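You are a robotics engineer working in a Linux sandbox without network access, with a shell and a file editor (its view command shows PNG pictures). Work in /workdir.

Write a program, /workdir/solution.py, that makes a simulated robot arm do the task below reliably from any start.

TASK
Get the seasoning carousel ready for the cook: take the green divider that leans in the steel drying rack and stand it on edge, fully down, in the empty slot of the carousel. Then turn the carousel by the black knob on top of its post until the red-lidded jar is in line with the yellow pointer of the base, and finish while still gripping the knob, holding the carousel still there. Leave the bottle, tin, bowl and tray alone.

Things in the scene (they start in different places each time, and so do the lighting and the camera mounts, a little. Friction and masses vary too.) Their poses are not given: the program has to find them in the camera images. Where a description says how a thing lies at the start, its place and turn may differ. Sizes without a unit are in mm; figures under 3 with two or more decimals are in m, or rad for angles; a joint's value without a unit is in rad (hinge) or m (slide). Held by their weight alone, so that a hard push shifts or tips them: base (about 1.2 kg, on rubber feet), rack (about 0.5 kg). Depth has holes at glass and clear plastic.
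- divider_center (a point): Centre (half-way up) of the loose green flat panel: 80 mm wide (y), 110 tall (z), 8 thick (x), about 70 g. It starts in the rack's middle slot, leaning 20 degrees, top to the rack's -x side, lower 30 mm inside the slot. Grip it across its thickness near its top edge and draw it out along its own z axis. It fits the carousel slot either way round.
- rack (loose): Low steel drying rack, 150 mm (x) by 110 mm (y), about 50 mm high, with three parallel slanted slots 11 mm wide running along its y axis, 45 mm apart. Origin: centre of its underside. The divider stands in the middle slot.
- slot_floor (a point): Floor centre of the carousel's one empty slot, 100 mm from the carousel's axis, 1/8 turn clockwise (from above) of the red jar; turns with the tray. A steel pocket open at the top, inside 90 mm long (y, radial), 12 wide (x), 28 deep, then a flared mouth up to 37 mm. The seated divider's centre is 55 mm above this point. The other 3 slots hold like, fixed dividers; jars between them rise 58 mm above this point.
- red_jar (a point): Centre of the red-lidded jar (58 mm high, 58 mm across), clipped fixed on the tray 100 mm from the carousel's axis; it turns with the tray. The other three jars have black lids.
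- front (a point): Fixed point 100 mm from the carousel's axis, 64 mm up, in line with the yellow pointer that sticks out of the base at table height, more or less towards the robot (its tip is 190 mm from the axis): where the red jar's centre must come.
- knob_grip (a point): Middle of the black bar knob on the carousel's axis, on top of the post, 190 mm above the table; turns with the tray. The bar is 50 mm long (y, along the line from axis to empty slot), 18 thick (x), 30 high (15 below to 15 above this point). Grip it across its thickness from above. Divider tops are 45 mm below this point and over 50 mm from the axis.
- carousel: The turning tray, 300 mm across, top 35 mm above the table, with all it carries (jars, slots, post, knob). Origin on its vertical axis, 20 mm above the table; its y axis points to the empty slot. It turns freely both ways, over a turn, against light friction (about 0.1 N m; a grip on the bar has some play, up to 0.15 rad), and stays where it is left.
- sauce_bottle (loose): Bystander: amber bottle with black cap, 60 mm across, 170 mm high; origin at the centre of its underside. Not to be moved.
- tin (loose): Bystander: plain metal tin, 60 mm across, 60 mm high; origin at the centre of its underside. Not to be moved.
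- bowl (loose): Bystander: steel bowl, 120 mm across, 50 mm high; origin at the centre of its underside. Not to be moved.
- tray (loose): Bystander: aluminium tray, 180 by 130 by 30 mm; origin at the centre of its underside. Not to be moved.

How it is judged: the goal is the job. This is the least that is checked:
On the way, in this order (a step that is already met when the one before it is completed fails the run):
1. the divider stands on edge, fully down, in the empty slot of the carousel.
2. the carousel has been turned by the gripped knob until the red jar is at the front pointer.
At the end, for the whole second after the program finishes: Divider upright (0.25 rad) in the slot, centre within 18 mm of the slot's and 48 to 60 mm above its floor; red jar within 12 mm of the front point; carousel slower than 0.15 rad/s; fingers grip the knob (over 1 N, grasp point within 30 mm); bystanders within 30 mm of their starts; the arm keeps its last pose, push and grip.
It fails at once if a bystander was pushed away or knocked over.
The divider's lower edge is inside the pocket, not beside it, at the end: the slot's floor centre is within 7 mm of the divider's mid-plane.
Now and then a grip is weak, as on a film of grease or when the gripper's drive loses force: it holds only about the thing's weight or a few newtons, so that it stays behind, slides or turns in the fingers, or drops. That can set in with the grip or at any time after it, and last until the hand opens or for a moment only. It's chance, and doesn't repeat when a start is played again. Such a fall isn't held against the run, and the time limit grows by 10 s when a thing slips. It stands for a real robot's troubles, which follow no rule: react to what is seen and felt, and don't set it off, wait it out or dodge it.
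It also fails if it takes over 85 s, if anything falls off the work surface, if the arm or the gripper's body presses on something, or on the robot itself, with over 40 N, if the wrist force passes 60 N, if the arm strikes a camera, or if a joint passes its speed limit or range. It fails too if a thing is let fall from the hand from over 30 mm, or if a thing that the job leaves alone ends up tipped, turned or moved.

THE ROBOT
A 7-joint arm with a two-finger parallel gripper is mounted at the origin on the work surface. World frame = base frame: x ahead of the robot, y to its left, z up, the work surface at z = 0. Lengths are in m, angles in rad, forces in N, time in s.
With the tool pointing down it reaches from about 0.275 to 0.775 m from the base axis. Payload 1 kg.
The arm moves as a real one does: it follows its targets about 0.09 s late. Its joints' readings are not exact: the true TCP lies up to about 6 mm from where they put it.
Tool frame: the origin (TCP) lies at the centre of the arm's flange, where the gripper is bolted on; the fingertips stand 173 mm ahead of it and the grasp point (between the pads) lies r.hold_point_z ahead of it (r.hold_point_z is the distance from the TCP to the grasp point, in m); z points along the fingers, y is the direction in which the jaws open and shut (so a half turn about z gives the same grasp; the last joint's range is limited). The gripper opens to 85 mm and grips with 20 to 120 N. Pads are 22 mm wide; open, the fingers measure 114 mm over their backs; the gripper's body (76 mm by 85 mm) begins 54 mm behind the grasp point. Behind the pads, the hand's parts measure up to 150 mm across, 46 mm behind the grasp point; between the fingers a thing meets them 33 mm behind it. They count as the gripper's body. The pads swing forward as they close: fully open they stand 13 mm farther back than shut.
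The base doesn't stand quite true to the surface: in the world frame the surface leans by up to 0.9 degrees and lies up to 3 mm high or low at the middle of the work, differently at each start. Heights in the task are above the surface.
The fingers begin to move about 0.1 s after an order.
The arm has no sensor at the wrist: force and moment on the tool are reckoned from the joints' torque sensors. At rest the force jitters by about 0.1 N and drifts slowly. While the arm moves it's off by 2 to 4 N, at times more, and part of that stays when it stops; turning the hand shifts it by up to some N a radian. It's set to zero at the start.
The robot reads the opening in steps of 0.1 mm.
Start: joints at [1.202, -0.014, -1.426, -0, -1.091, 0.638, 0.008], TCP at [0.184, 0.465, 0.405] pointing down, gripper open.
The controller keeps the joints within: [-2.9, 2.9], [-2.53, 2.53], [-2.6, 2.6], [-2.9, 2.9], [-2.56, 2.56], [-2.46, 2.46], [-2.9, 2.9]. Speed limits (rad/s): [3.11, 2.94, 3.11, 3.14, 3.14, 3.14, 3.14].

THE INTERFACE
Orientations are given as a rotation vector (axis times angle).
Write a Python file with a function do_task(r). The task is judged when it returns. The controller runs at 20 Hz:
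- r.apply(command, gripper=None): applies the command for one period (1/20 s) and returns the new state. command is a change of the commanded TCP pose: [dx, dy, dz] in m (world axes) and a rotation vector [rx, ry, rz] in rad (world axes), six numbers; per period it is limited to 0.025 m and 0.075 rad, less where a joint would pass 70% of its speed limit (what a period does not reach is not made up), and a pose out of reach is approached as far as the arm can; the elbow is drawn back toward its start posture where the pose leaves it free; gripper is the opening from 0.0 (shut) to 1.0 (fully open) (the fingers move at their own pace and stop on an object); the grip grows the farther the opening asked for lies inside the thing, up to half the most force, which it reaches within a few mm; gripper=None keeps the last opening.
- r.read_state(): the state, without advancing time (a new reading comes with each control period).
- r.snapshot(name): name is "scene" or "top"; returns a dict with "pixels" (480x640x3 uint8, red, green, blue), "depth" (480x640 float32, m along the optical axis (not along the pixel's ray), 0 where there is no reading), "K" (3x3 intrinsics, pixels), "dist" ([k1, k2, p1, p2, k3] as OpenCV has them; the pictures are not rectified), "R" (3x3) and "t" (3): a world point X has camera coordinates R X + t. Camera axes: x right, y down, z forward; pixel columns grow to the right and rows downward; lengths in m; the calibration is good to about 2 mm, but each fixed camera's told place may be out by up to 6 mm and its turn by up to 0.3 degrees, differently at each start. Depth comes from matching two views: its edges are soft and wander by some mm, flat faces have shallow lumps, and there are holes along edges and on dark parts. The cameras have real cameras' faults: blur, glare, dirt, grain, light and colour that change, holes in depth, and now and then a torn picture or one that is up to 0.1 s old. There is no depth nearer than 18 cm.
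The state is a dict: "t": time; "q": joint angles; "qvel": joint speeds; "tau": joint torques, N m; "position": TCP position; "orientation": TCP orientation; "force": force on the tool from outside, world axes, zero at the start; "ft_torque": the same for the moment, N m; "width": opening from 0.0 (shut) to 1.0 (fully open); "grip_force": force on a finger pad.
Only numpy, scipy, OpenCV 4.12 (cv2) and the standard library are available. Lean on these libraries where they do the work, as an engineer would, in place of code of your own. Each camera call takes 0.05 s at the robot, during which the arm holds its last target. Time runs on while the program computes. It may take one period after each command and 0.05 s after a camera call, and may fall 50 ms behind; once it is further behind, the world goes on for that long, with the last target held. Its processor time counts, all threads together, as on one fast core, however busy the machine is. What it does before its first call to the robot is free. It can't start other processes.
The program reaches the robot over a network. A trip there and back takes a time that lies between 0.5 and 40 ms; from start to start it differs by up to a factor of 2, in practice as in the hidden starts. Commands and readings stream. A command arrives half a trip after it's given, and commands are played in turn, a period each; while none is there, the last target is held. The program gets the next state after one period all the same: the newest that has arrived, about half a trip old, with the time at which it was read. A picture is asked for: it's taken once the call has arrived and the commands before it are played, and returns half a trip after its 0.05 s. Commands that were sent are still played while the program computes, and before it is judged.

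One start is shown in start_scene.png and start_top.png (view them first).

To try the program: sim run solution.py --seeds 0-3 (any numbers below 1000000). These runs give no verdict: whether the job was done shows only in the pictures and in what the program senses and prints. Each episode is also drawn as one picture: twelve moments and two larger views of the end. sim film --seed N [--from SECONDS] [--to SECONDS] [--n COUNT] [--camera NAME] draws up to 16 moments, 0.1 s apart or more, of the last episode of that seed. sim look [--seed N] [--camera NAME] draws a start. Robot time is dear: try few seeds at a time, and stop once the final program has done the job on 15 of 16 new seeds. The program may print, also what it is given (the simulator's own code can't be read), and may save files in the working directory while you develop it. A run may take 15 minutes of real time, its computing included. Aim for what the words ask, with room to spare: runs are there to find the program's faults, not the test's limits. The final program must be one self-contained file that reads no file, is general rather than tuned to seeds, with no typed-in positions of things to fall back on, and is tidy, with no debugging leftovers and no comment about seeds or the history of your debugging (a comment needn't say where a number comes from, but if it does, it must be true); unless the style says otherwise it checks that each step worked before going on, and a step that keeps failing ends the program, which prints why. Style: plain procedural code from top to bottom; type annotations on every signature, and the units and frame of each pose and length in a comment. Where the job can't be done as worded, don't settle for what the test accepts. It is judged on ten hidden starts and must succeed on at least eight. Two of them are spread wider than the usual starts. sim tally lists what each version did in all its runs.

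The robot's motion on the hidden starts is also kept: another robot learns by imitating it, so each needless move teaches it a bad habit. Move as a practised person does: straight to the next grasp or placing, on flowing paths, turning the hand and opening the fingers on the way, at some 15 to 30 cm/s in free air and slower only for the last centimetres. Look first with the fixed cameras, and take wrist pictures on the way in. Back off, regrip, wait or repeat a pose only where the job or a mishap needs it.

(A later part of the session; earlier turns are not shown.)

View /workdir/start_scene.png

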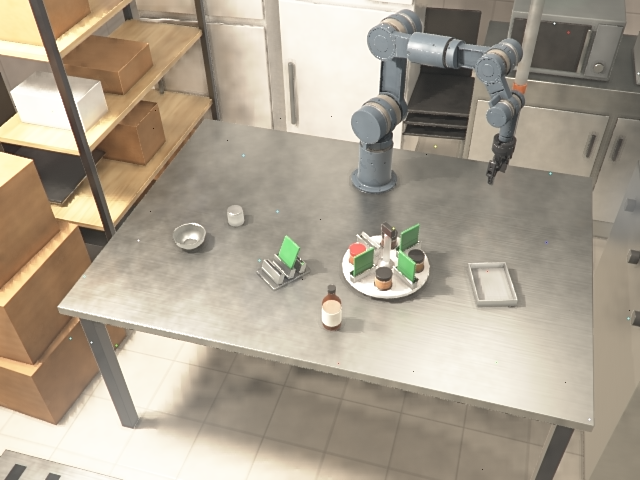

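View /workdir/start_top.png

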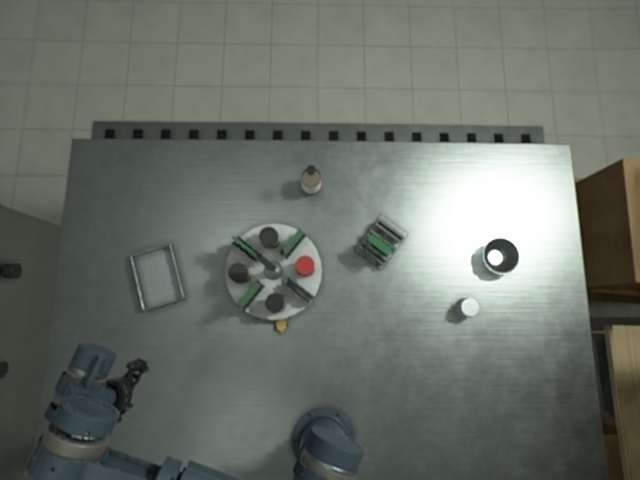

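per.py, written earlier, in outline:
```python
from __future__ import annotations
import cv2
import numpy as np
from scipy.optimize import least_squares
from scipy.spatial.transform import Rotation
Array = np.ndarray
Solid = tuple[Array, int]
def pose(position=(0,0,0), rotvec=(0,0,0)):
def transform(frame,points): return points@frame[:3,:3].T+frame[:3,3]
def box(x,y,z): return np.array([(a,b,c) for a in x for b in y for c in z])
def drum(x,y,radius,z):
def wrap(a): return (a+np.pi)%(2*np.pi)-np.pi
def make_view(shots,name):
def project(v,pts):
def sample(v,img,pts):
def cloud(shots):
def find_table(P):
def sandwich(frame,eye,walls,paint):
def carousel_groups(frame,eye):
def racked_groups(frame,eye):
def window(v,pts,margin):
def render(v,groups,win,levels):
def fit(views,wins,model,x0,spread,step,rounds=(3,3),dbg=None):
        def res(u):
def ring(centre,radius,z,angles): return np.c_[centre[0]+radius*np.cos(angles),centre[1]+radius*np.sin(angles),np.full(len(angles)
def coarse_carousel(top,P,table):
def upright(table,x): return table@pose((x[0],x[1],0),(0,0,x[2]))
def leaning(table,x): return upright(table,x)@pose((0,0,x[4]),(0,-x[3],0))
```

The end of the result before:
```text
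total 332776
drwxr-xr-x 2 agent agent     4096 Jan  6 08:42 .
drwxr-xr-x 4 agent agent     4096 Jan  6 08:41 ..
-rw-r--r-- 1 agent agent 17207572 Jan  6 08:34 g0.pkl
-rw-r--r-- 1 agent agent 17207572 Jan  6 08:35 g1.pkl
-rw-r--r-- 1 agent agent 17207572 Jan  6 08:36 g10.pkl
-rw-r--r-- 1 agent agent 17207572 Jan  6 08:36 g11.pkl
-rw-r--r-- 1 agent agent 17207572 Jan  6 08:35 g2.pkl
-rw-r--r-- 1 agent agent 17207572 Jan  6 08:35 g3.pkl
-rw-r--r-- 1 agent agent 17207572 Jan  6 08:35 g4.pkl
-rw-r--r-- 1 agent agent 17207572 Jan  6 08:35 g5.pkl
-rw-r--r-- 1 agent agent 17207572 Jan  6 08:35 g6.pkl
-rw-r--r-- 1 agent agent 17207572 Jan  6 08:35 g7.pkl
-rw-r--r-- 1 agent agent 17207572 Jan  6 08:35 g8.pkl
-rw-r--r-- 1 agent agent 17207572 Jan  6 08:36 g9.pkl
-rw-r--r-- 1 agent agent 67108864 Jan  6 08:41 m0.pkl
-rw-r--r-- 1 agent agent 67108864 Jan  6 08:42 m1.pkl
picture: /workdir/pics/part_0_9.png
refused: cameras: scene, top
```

```bash
cd /workdir; cat > rec.py <<'E'
import pickle,numpy as np,cv2,lib
for i,seed in((0,2),(1,9)):
    u=pickle._Unpickler(open(f'data/m{i}.pkl','rb'))
    try:u.load()
    except Exception as e: print(type(e))
    M=list(u.memo.values())
    log=[x for x in M if isinstance(x,list) and len(x)>200][0]
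    pics=[x for x in M if isinstance(x,tuple) and len(x)==3 and isinstance(x[0],str) and isinstance(x[1],dict)]
    print([p[0] for p in pics]); pickle.dump(dict(log=log,pics=pics,seed=seed),open(f'data/r{i}.pkl','wb'))
    from per import project
    rows=[]
    for c in('scene','top'):
        ims=[]
        for tag,s,p in pics:
            x=p[c][0]; R=cv2.Rodrigues(s['orientation'])[0]; uv=project(x,(s['position']+R[:,2]*.155)[None])[0]; w=(70 if c=='scene' else 160)
            ims.append(cv2.resize(cv2.getRectSubPix(x['pixels'][...,::-1].copy(),(w,w),tuple(uv.round())),(420,420),interpolation=cv2.INTER_CUBIC))
        while len(ims)<8: ims.append(ims[0]*0)
        rows+=[np.hstack(ims[:4]),np.hstack(ims[4:8])]
    cv2.imwrite('ab'[i]+'.png',np.vstack(rows))
E
python3 rec.py
cat > plot.py <<'E'
import numpy as np,cv2
def plot(t,panels,name,W=1800,H=230):
    out=[]
    for title,Y in panels:
        Y=np.array(Y,float).reshape(len(t),-1); im=np.full((H,W,3),255,np.uint8); lo,hi=Y.min(),Y.max()+1e-6
        X=(t-t[0])/(t[-1]-t[0])*(W-60)+50; f=lambda y:H-10-(y-lo)/(hi-lo)*(H-30)
        st=10**np.floor(np.log10((hi-lo)/2)); st*=2 if (hi-lo)/st>10 else 1
        for y in np.arange(np.ceil(lo/st)*st,hi,st): cv2.line(im,(50,int(f(y))),(W,int(f(y))),(220,)*3); cv2.putText(im,'%.3g'%(y if abs(y)>1e-9 else 0),(0,int(f(y))),0,.4,0)
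        for s in range(int(t[0])+1,int(t[-1])+1): x=int(np.interp(s,t,X)); cv2.line(im,(x,0),(x,H),(220,)*3); cv2.putText(im,str(s),(x,H-1),0,.4,0)
        for y,c in zip(Y.T,[(0,0,255),(0,160,0),(255,0,0),(0,0,0)]): cv2.polylines(im,[np.c_[X,f(y)].astype(np.int32)],0,c,1,16)
        cv2.putText(im,title,(60,14),0,.5,0); out.append(im)
    cv2.imwrite(name,np.vstack(out))
E
python3 - <<'E'
import pickle,numpy as np
from plot import plot
for i in(0,1):
    L=pickle.load(open(f'data/r{i}.pkl','rb'))['log']; g=lambda k:np.array([l[2][k] for l in L])
    plot(g('t'),[('pos',[l[0][:3] for l in L]),('force',g('force').clip(-10,10)),('torque',g('ft_torque').clip(-2,2)),('grip',np.c_[g('width')*85,g('grip_force')])],f'p{i}.png')
E
```

View /workdir/a.png

View /workdir/b.png

View /workdir/p0.png

View /workdir/p1.png

```text
<class 'EOFError'>
['pre', 'grip', 'high', 'low', 'down', 'open', 'knob']
<class 'EOFError'>
['pre', 'grip', 'high', 'low', 'down', 'open', 'knob']
```

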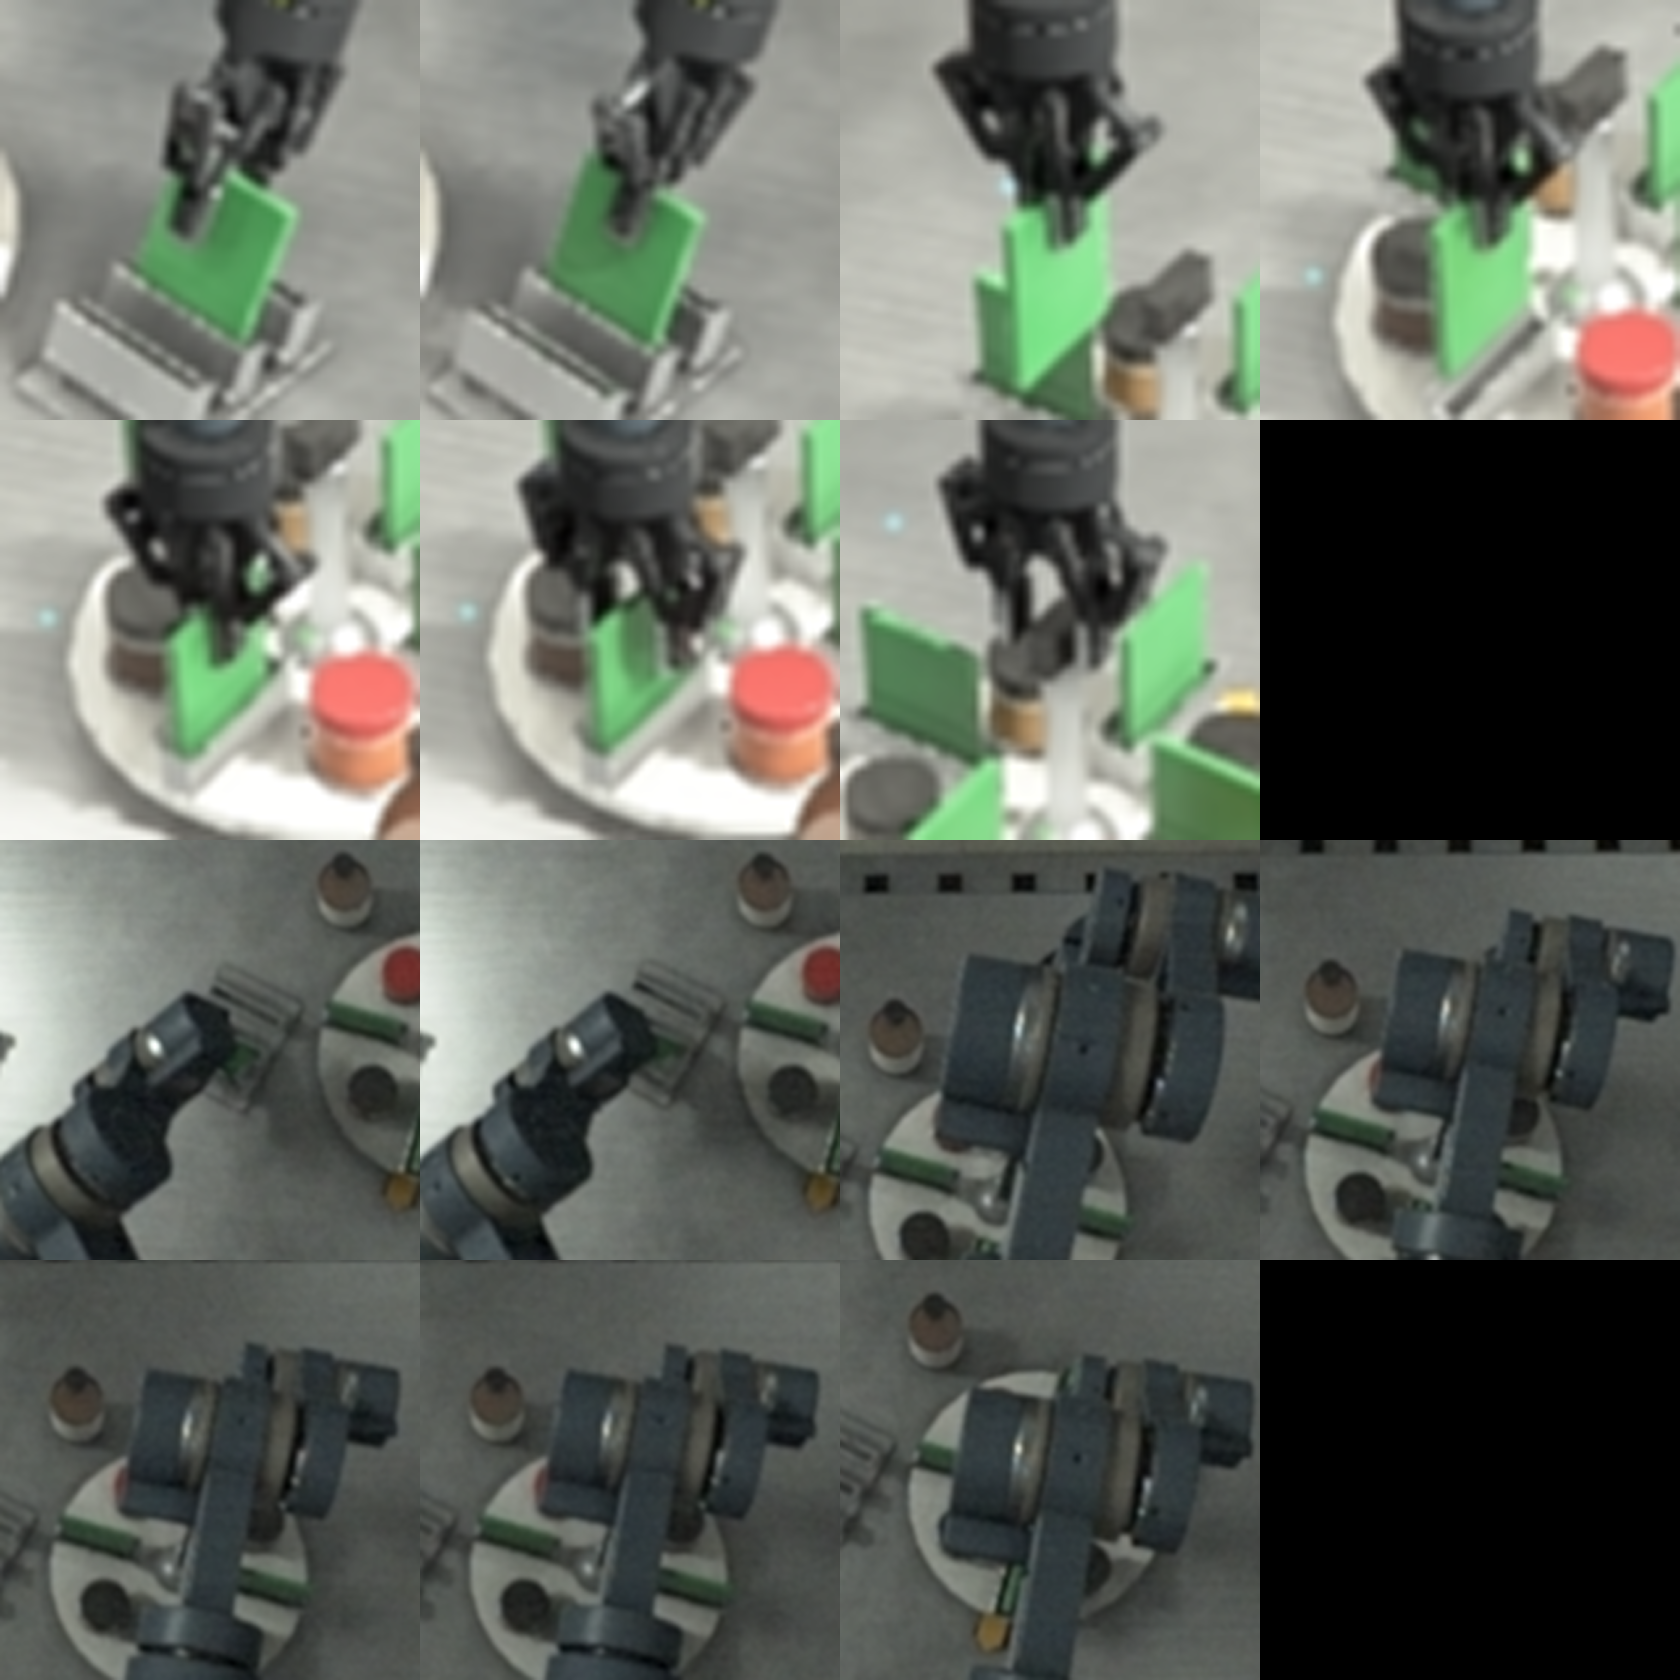

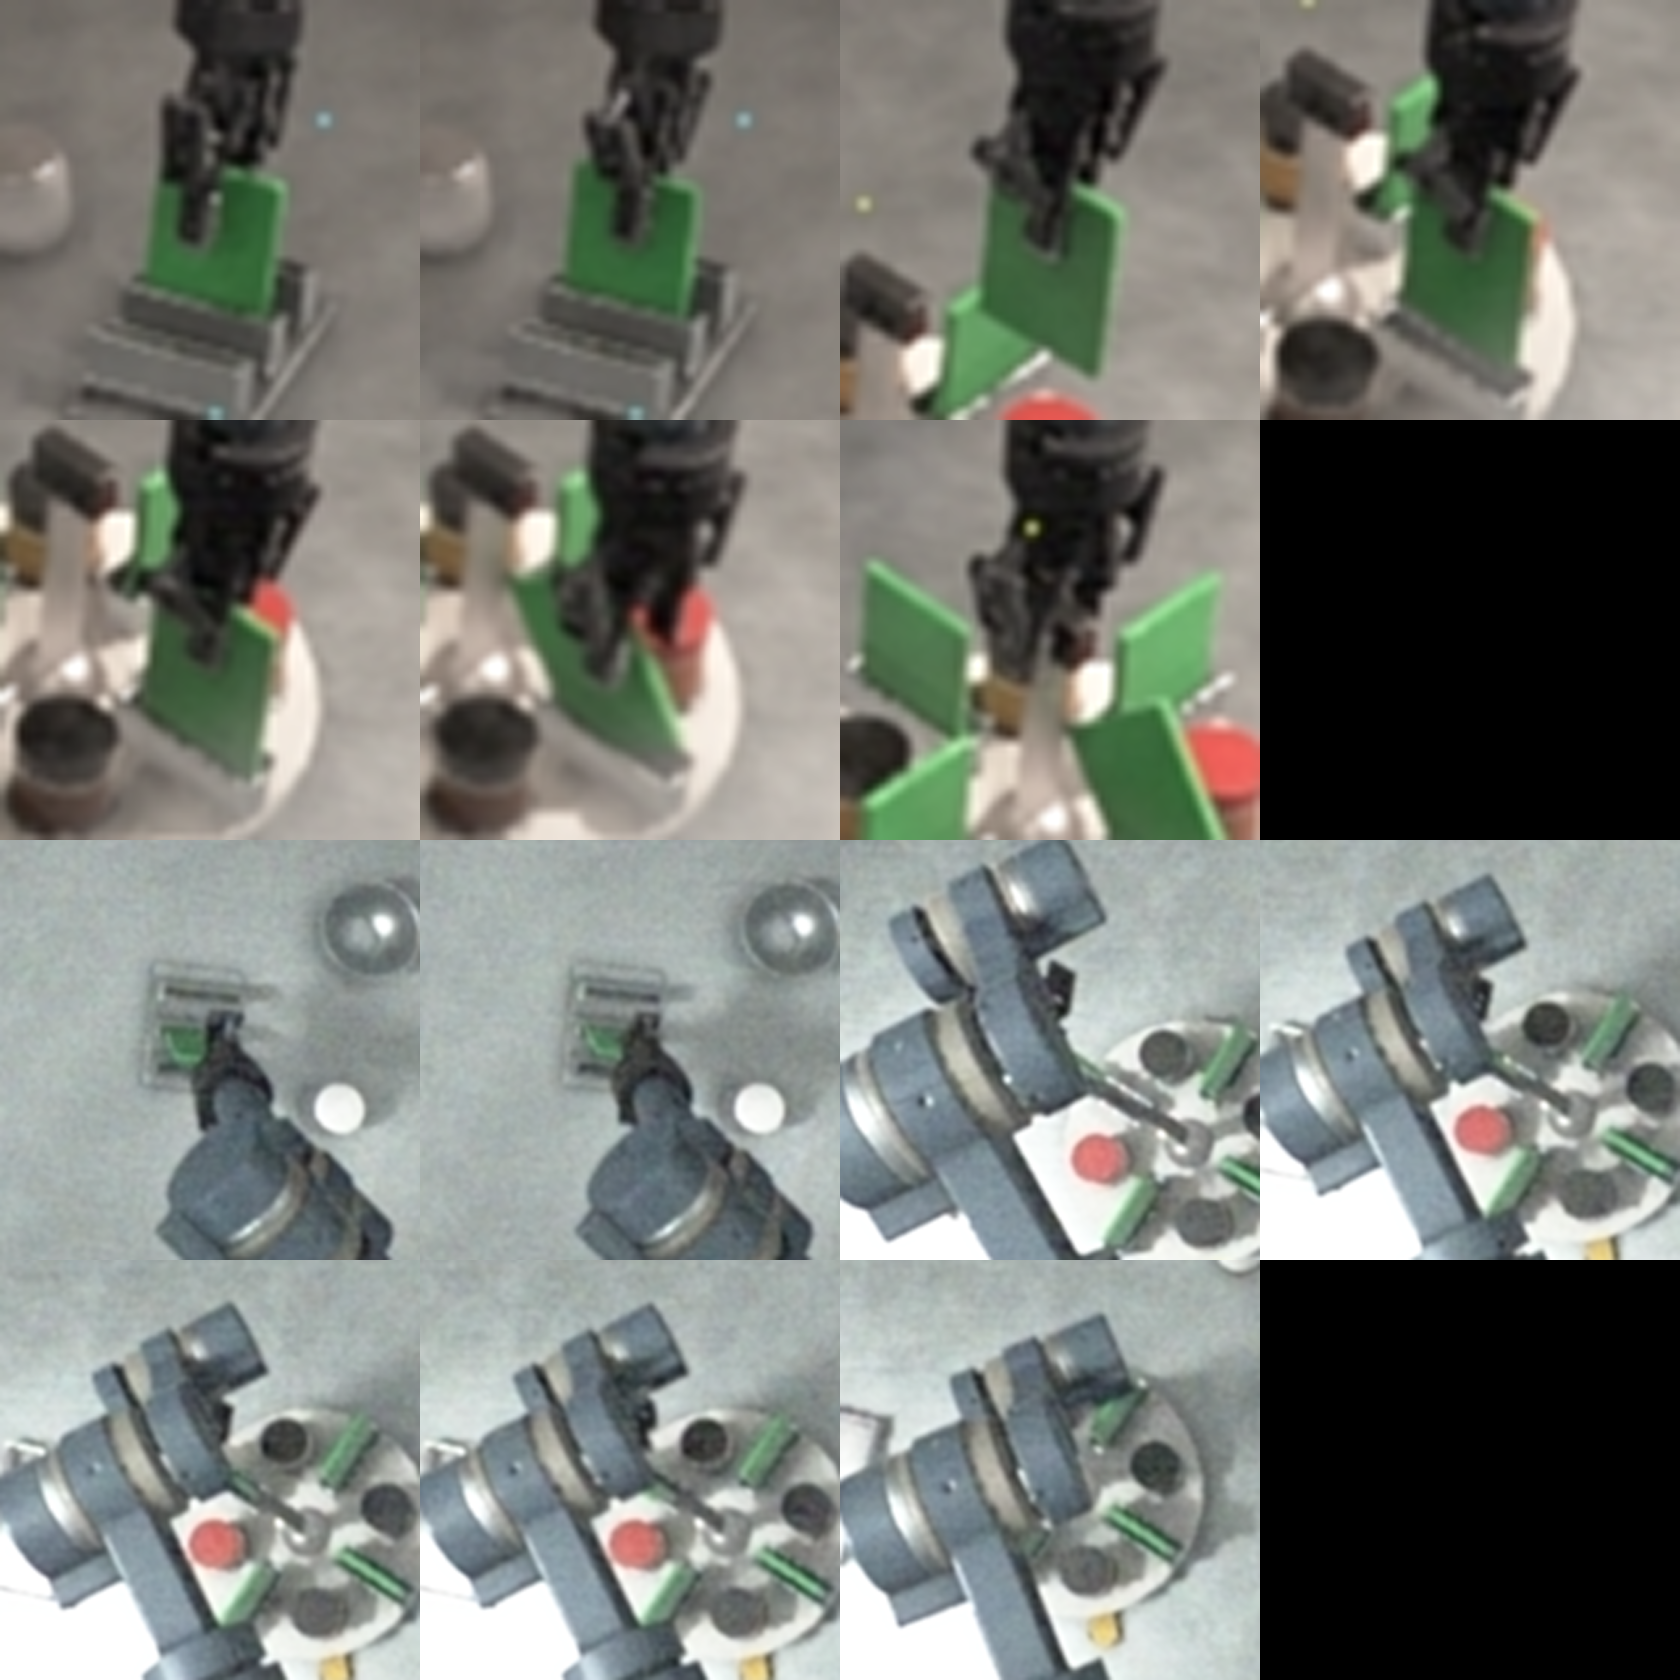

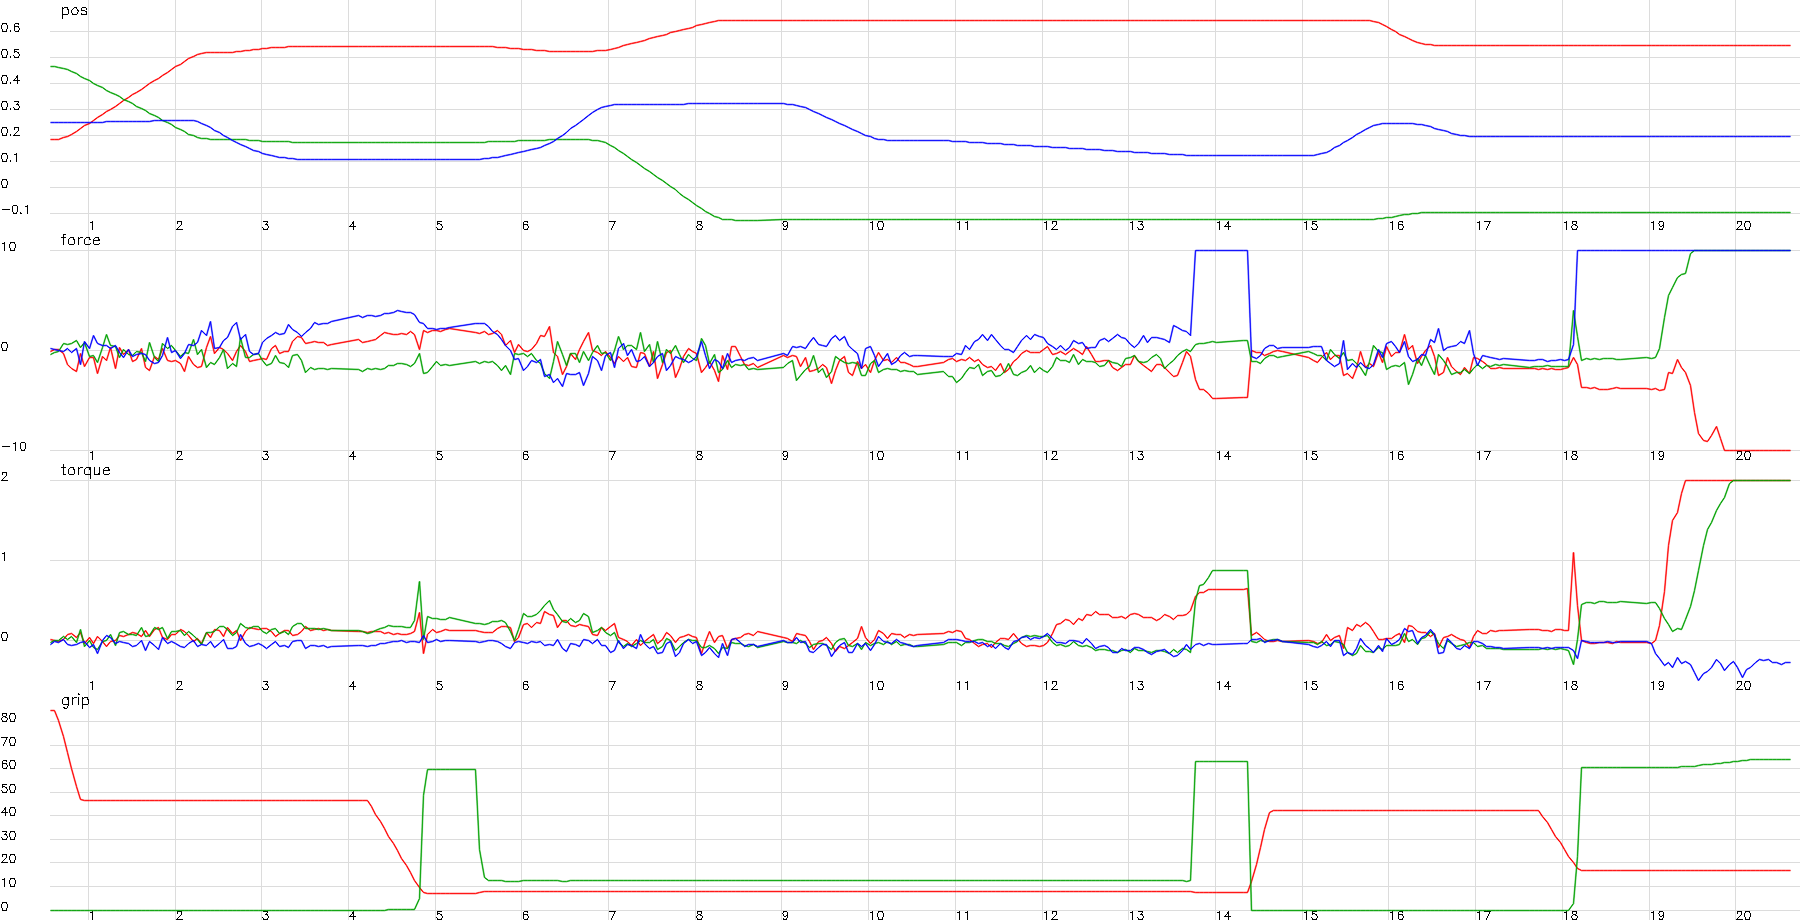

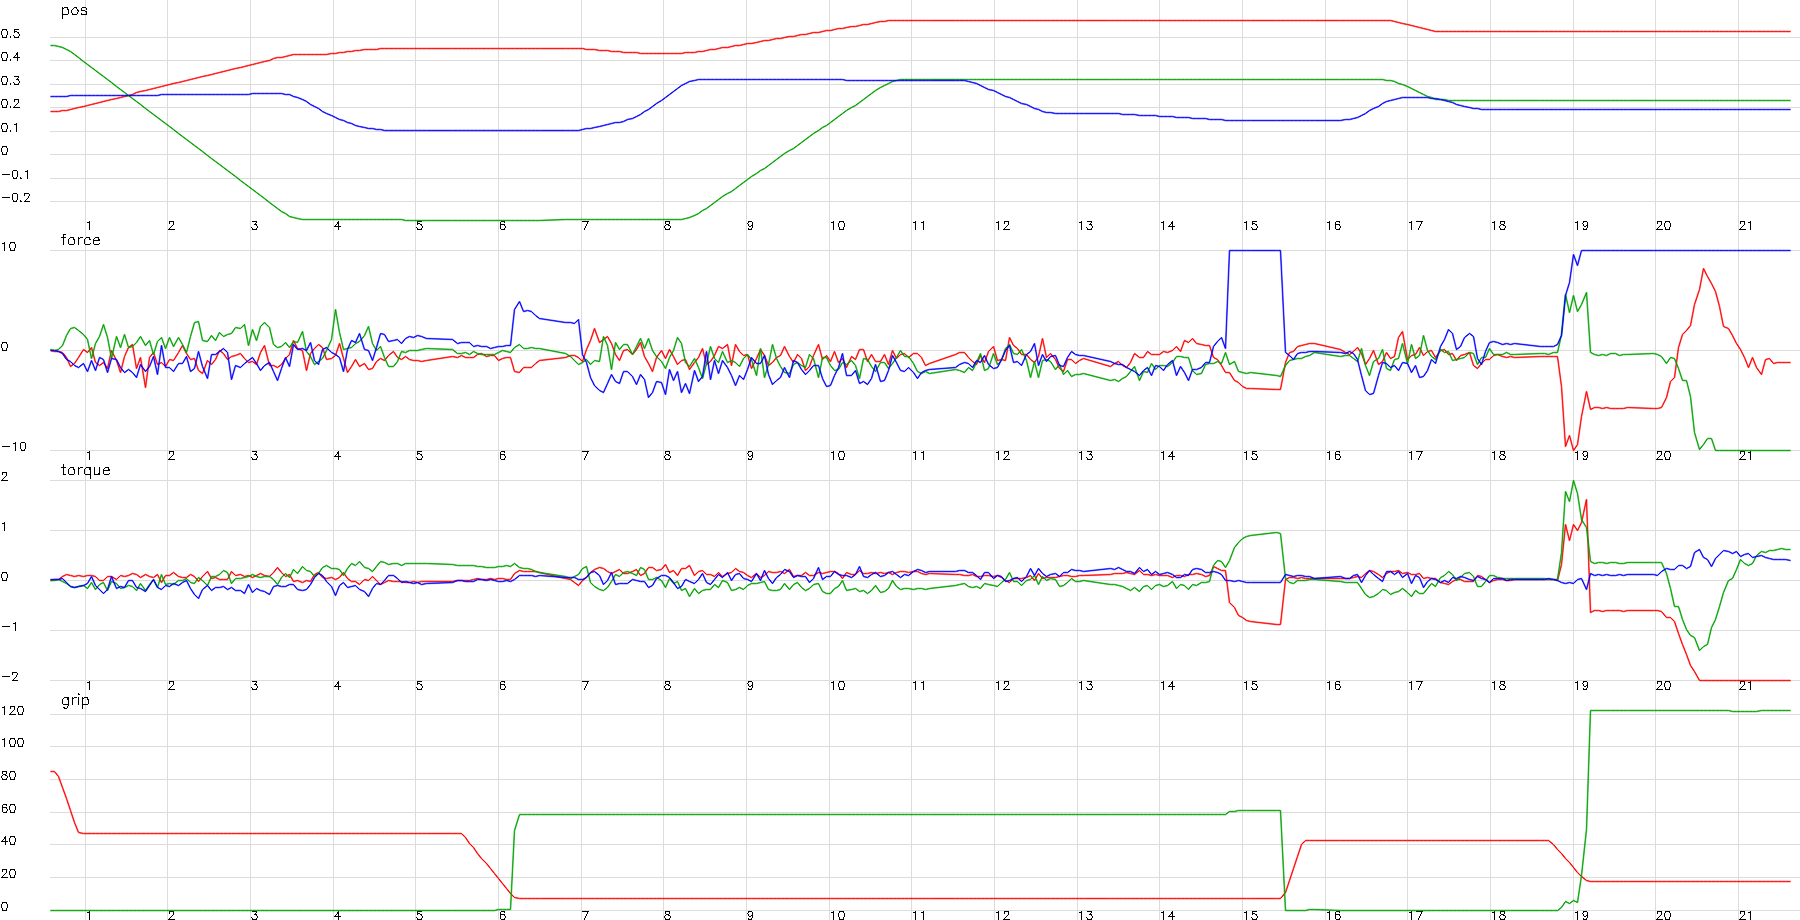

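```bash
cd /workdir; rm data/m*.pkl; cat > t2.py <<'E'
import pickle,lib,numpy as np
from per import *
L=sum([pickle.load(open(f'data/r{i}.pkl','rb'))['log'] for i in(0,1)],[])
q=np.array([l[2]['q'] for l in L]);p=np.array([l[2]['position'] for l in L]); m=abs(q[:,3])<.02;q=q[m];p=p[m]
a=np.cumsum(np.c_[q[:,1],-q[:,2],-q[:,4],q[:,5]],1)
A=np.r_[np.c_[np.sin(a),0*a[:,0]],np.c_[np.cos(a),1+0*a[:,0]]]; b=np.r_[np.hypot(p[:,0],p[:,1]),p[:,2]]
x=np.linalg.lstsq(A,b)[0];print(x,abs(A@x-b).max())
for z in(.13,.25,.285,.325): print(z,np.sqrt(x[:3].sum()**2-(z+.155+x[3]-x[4])**2))
ims=[]
for n in range(12):
    D=lib.load(n); top=make_view(D['top'][:3],'top');P=cloud(D['top'][:3]);T=find_table(P);c,Q=coarse_carousel(top,P,T)
    home=np.arctan2(-c[1],-c[0]); an=home+np.radians(np.arange(-80,80,.5))
    rgb=np.array([sample(top,top['rgb'],transform(T,ring(c,r,.005,an))) for r in np.arange(.14,.2,.001)])
    y=np.minimum(rgb[...,0],rgb[...,1])-rgb[...,2]; print(n,np.degrees(an[y[22:42].mean(0).argmax()]-home),np.degrees(wrap(an[y[22:42].mean(0).argmax()]-c[2]-3*np.pi/4)),y[22:42].mean(0).max(), ((Q[:,2]>.15)&(Q[:,0]>.65)).sum())
    ims.append(np.hstack([rgb[...,::-1].clip(0,255).astype(np.uint8),cv2.applyColorMap(np.clip(y*2+80,0,255).astype(np.uint8),cv2.COLORMAP_TURBO)]))
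cv2.imwrite('a.png',cv2.resize(np.vstack(ims),None,fx=2,fy=1.5))
E
python3 t2.py
```

View /workdir/a.png

```text
[0.29204177 0.4313657  0.13126461 0.13920036 0.28898899] 0.00025357642880363684
0.13 0.8439089080952443
0.25 0.8156785623141828
0.285 0.8038916104241849
0.325 0.7883050246758533
0 -4.999999999999995 -47.26543517694492 42.143078 67
1 -4.999999999999995 95.98850112189426 73.24881 69
2 -9.0 129.49564127749701 38.650723 63
3 -6.500000000000003 152.83839497623597 28.778355 52
4 4.000000000000005 96.17793711860918 55.20462 46
5 -25.499999999999993 44.67444691178075 73.86801 65
6 18.0 44.32621841914258 46.35003 60
7 -22.999999999999993 -163.80067050128753 30.447378 56
8 20.499999999999996 -93.85806844370003 44.15806 57
9 -11.000000000000004 84.98791985595881 64.38815 62
10 4.000000000000005 105.16407497329426 57.550087 53
11 9.0 -116.87451084176853 47.03183 64
```

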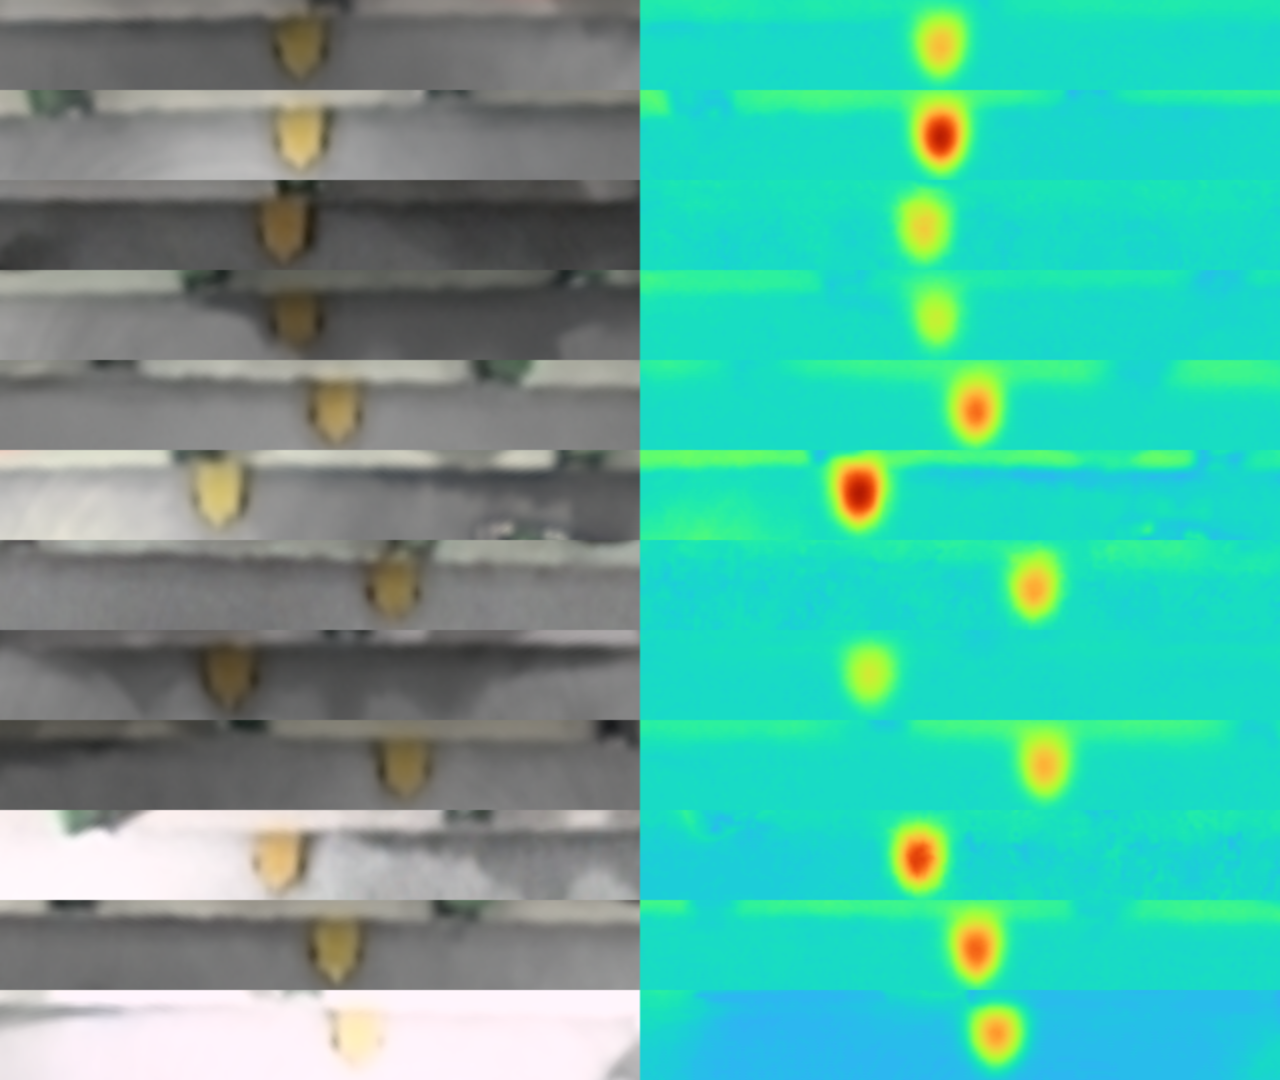

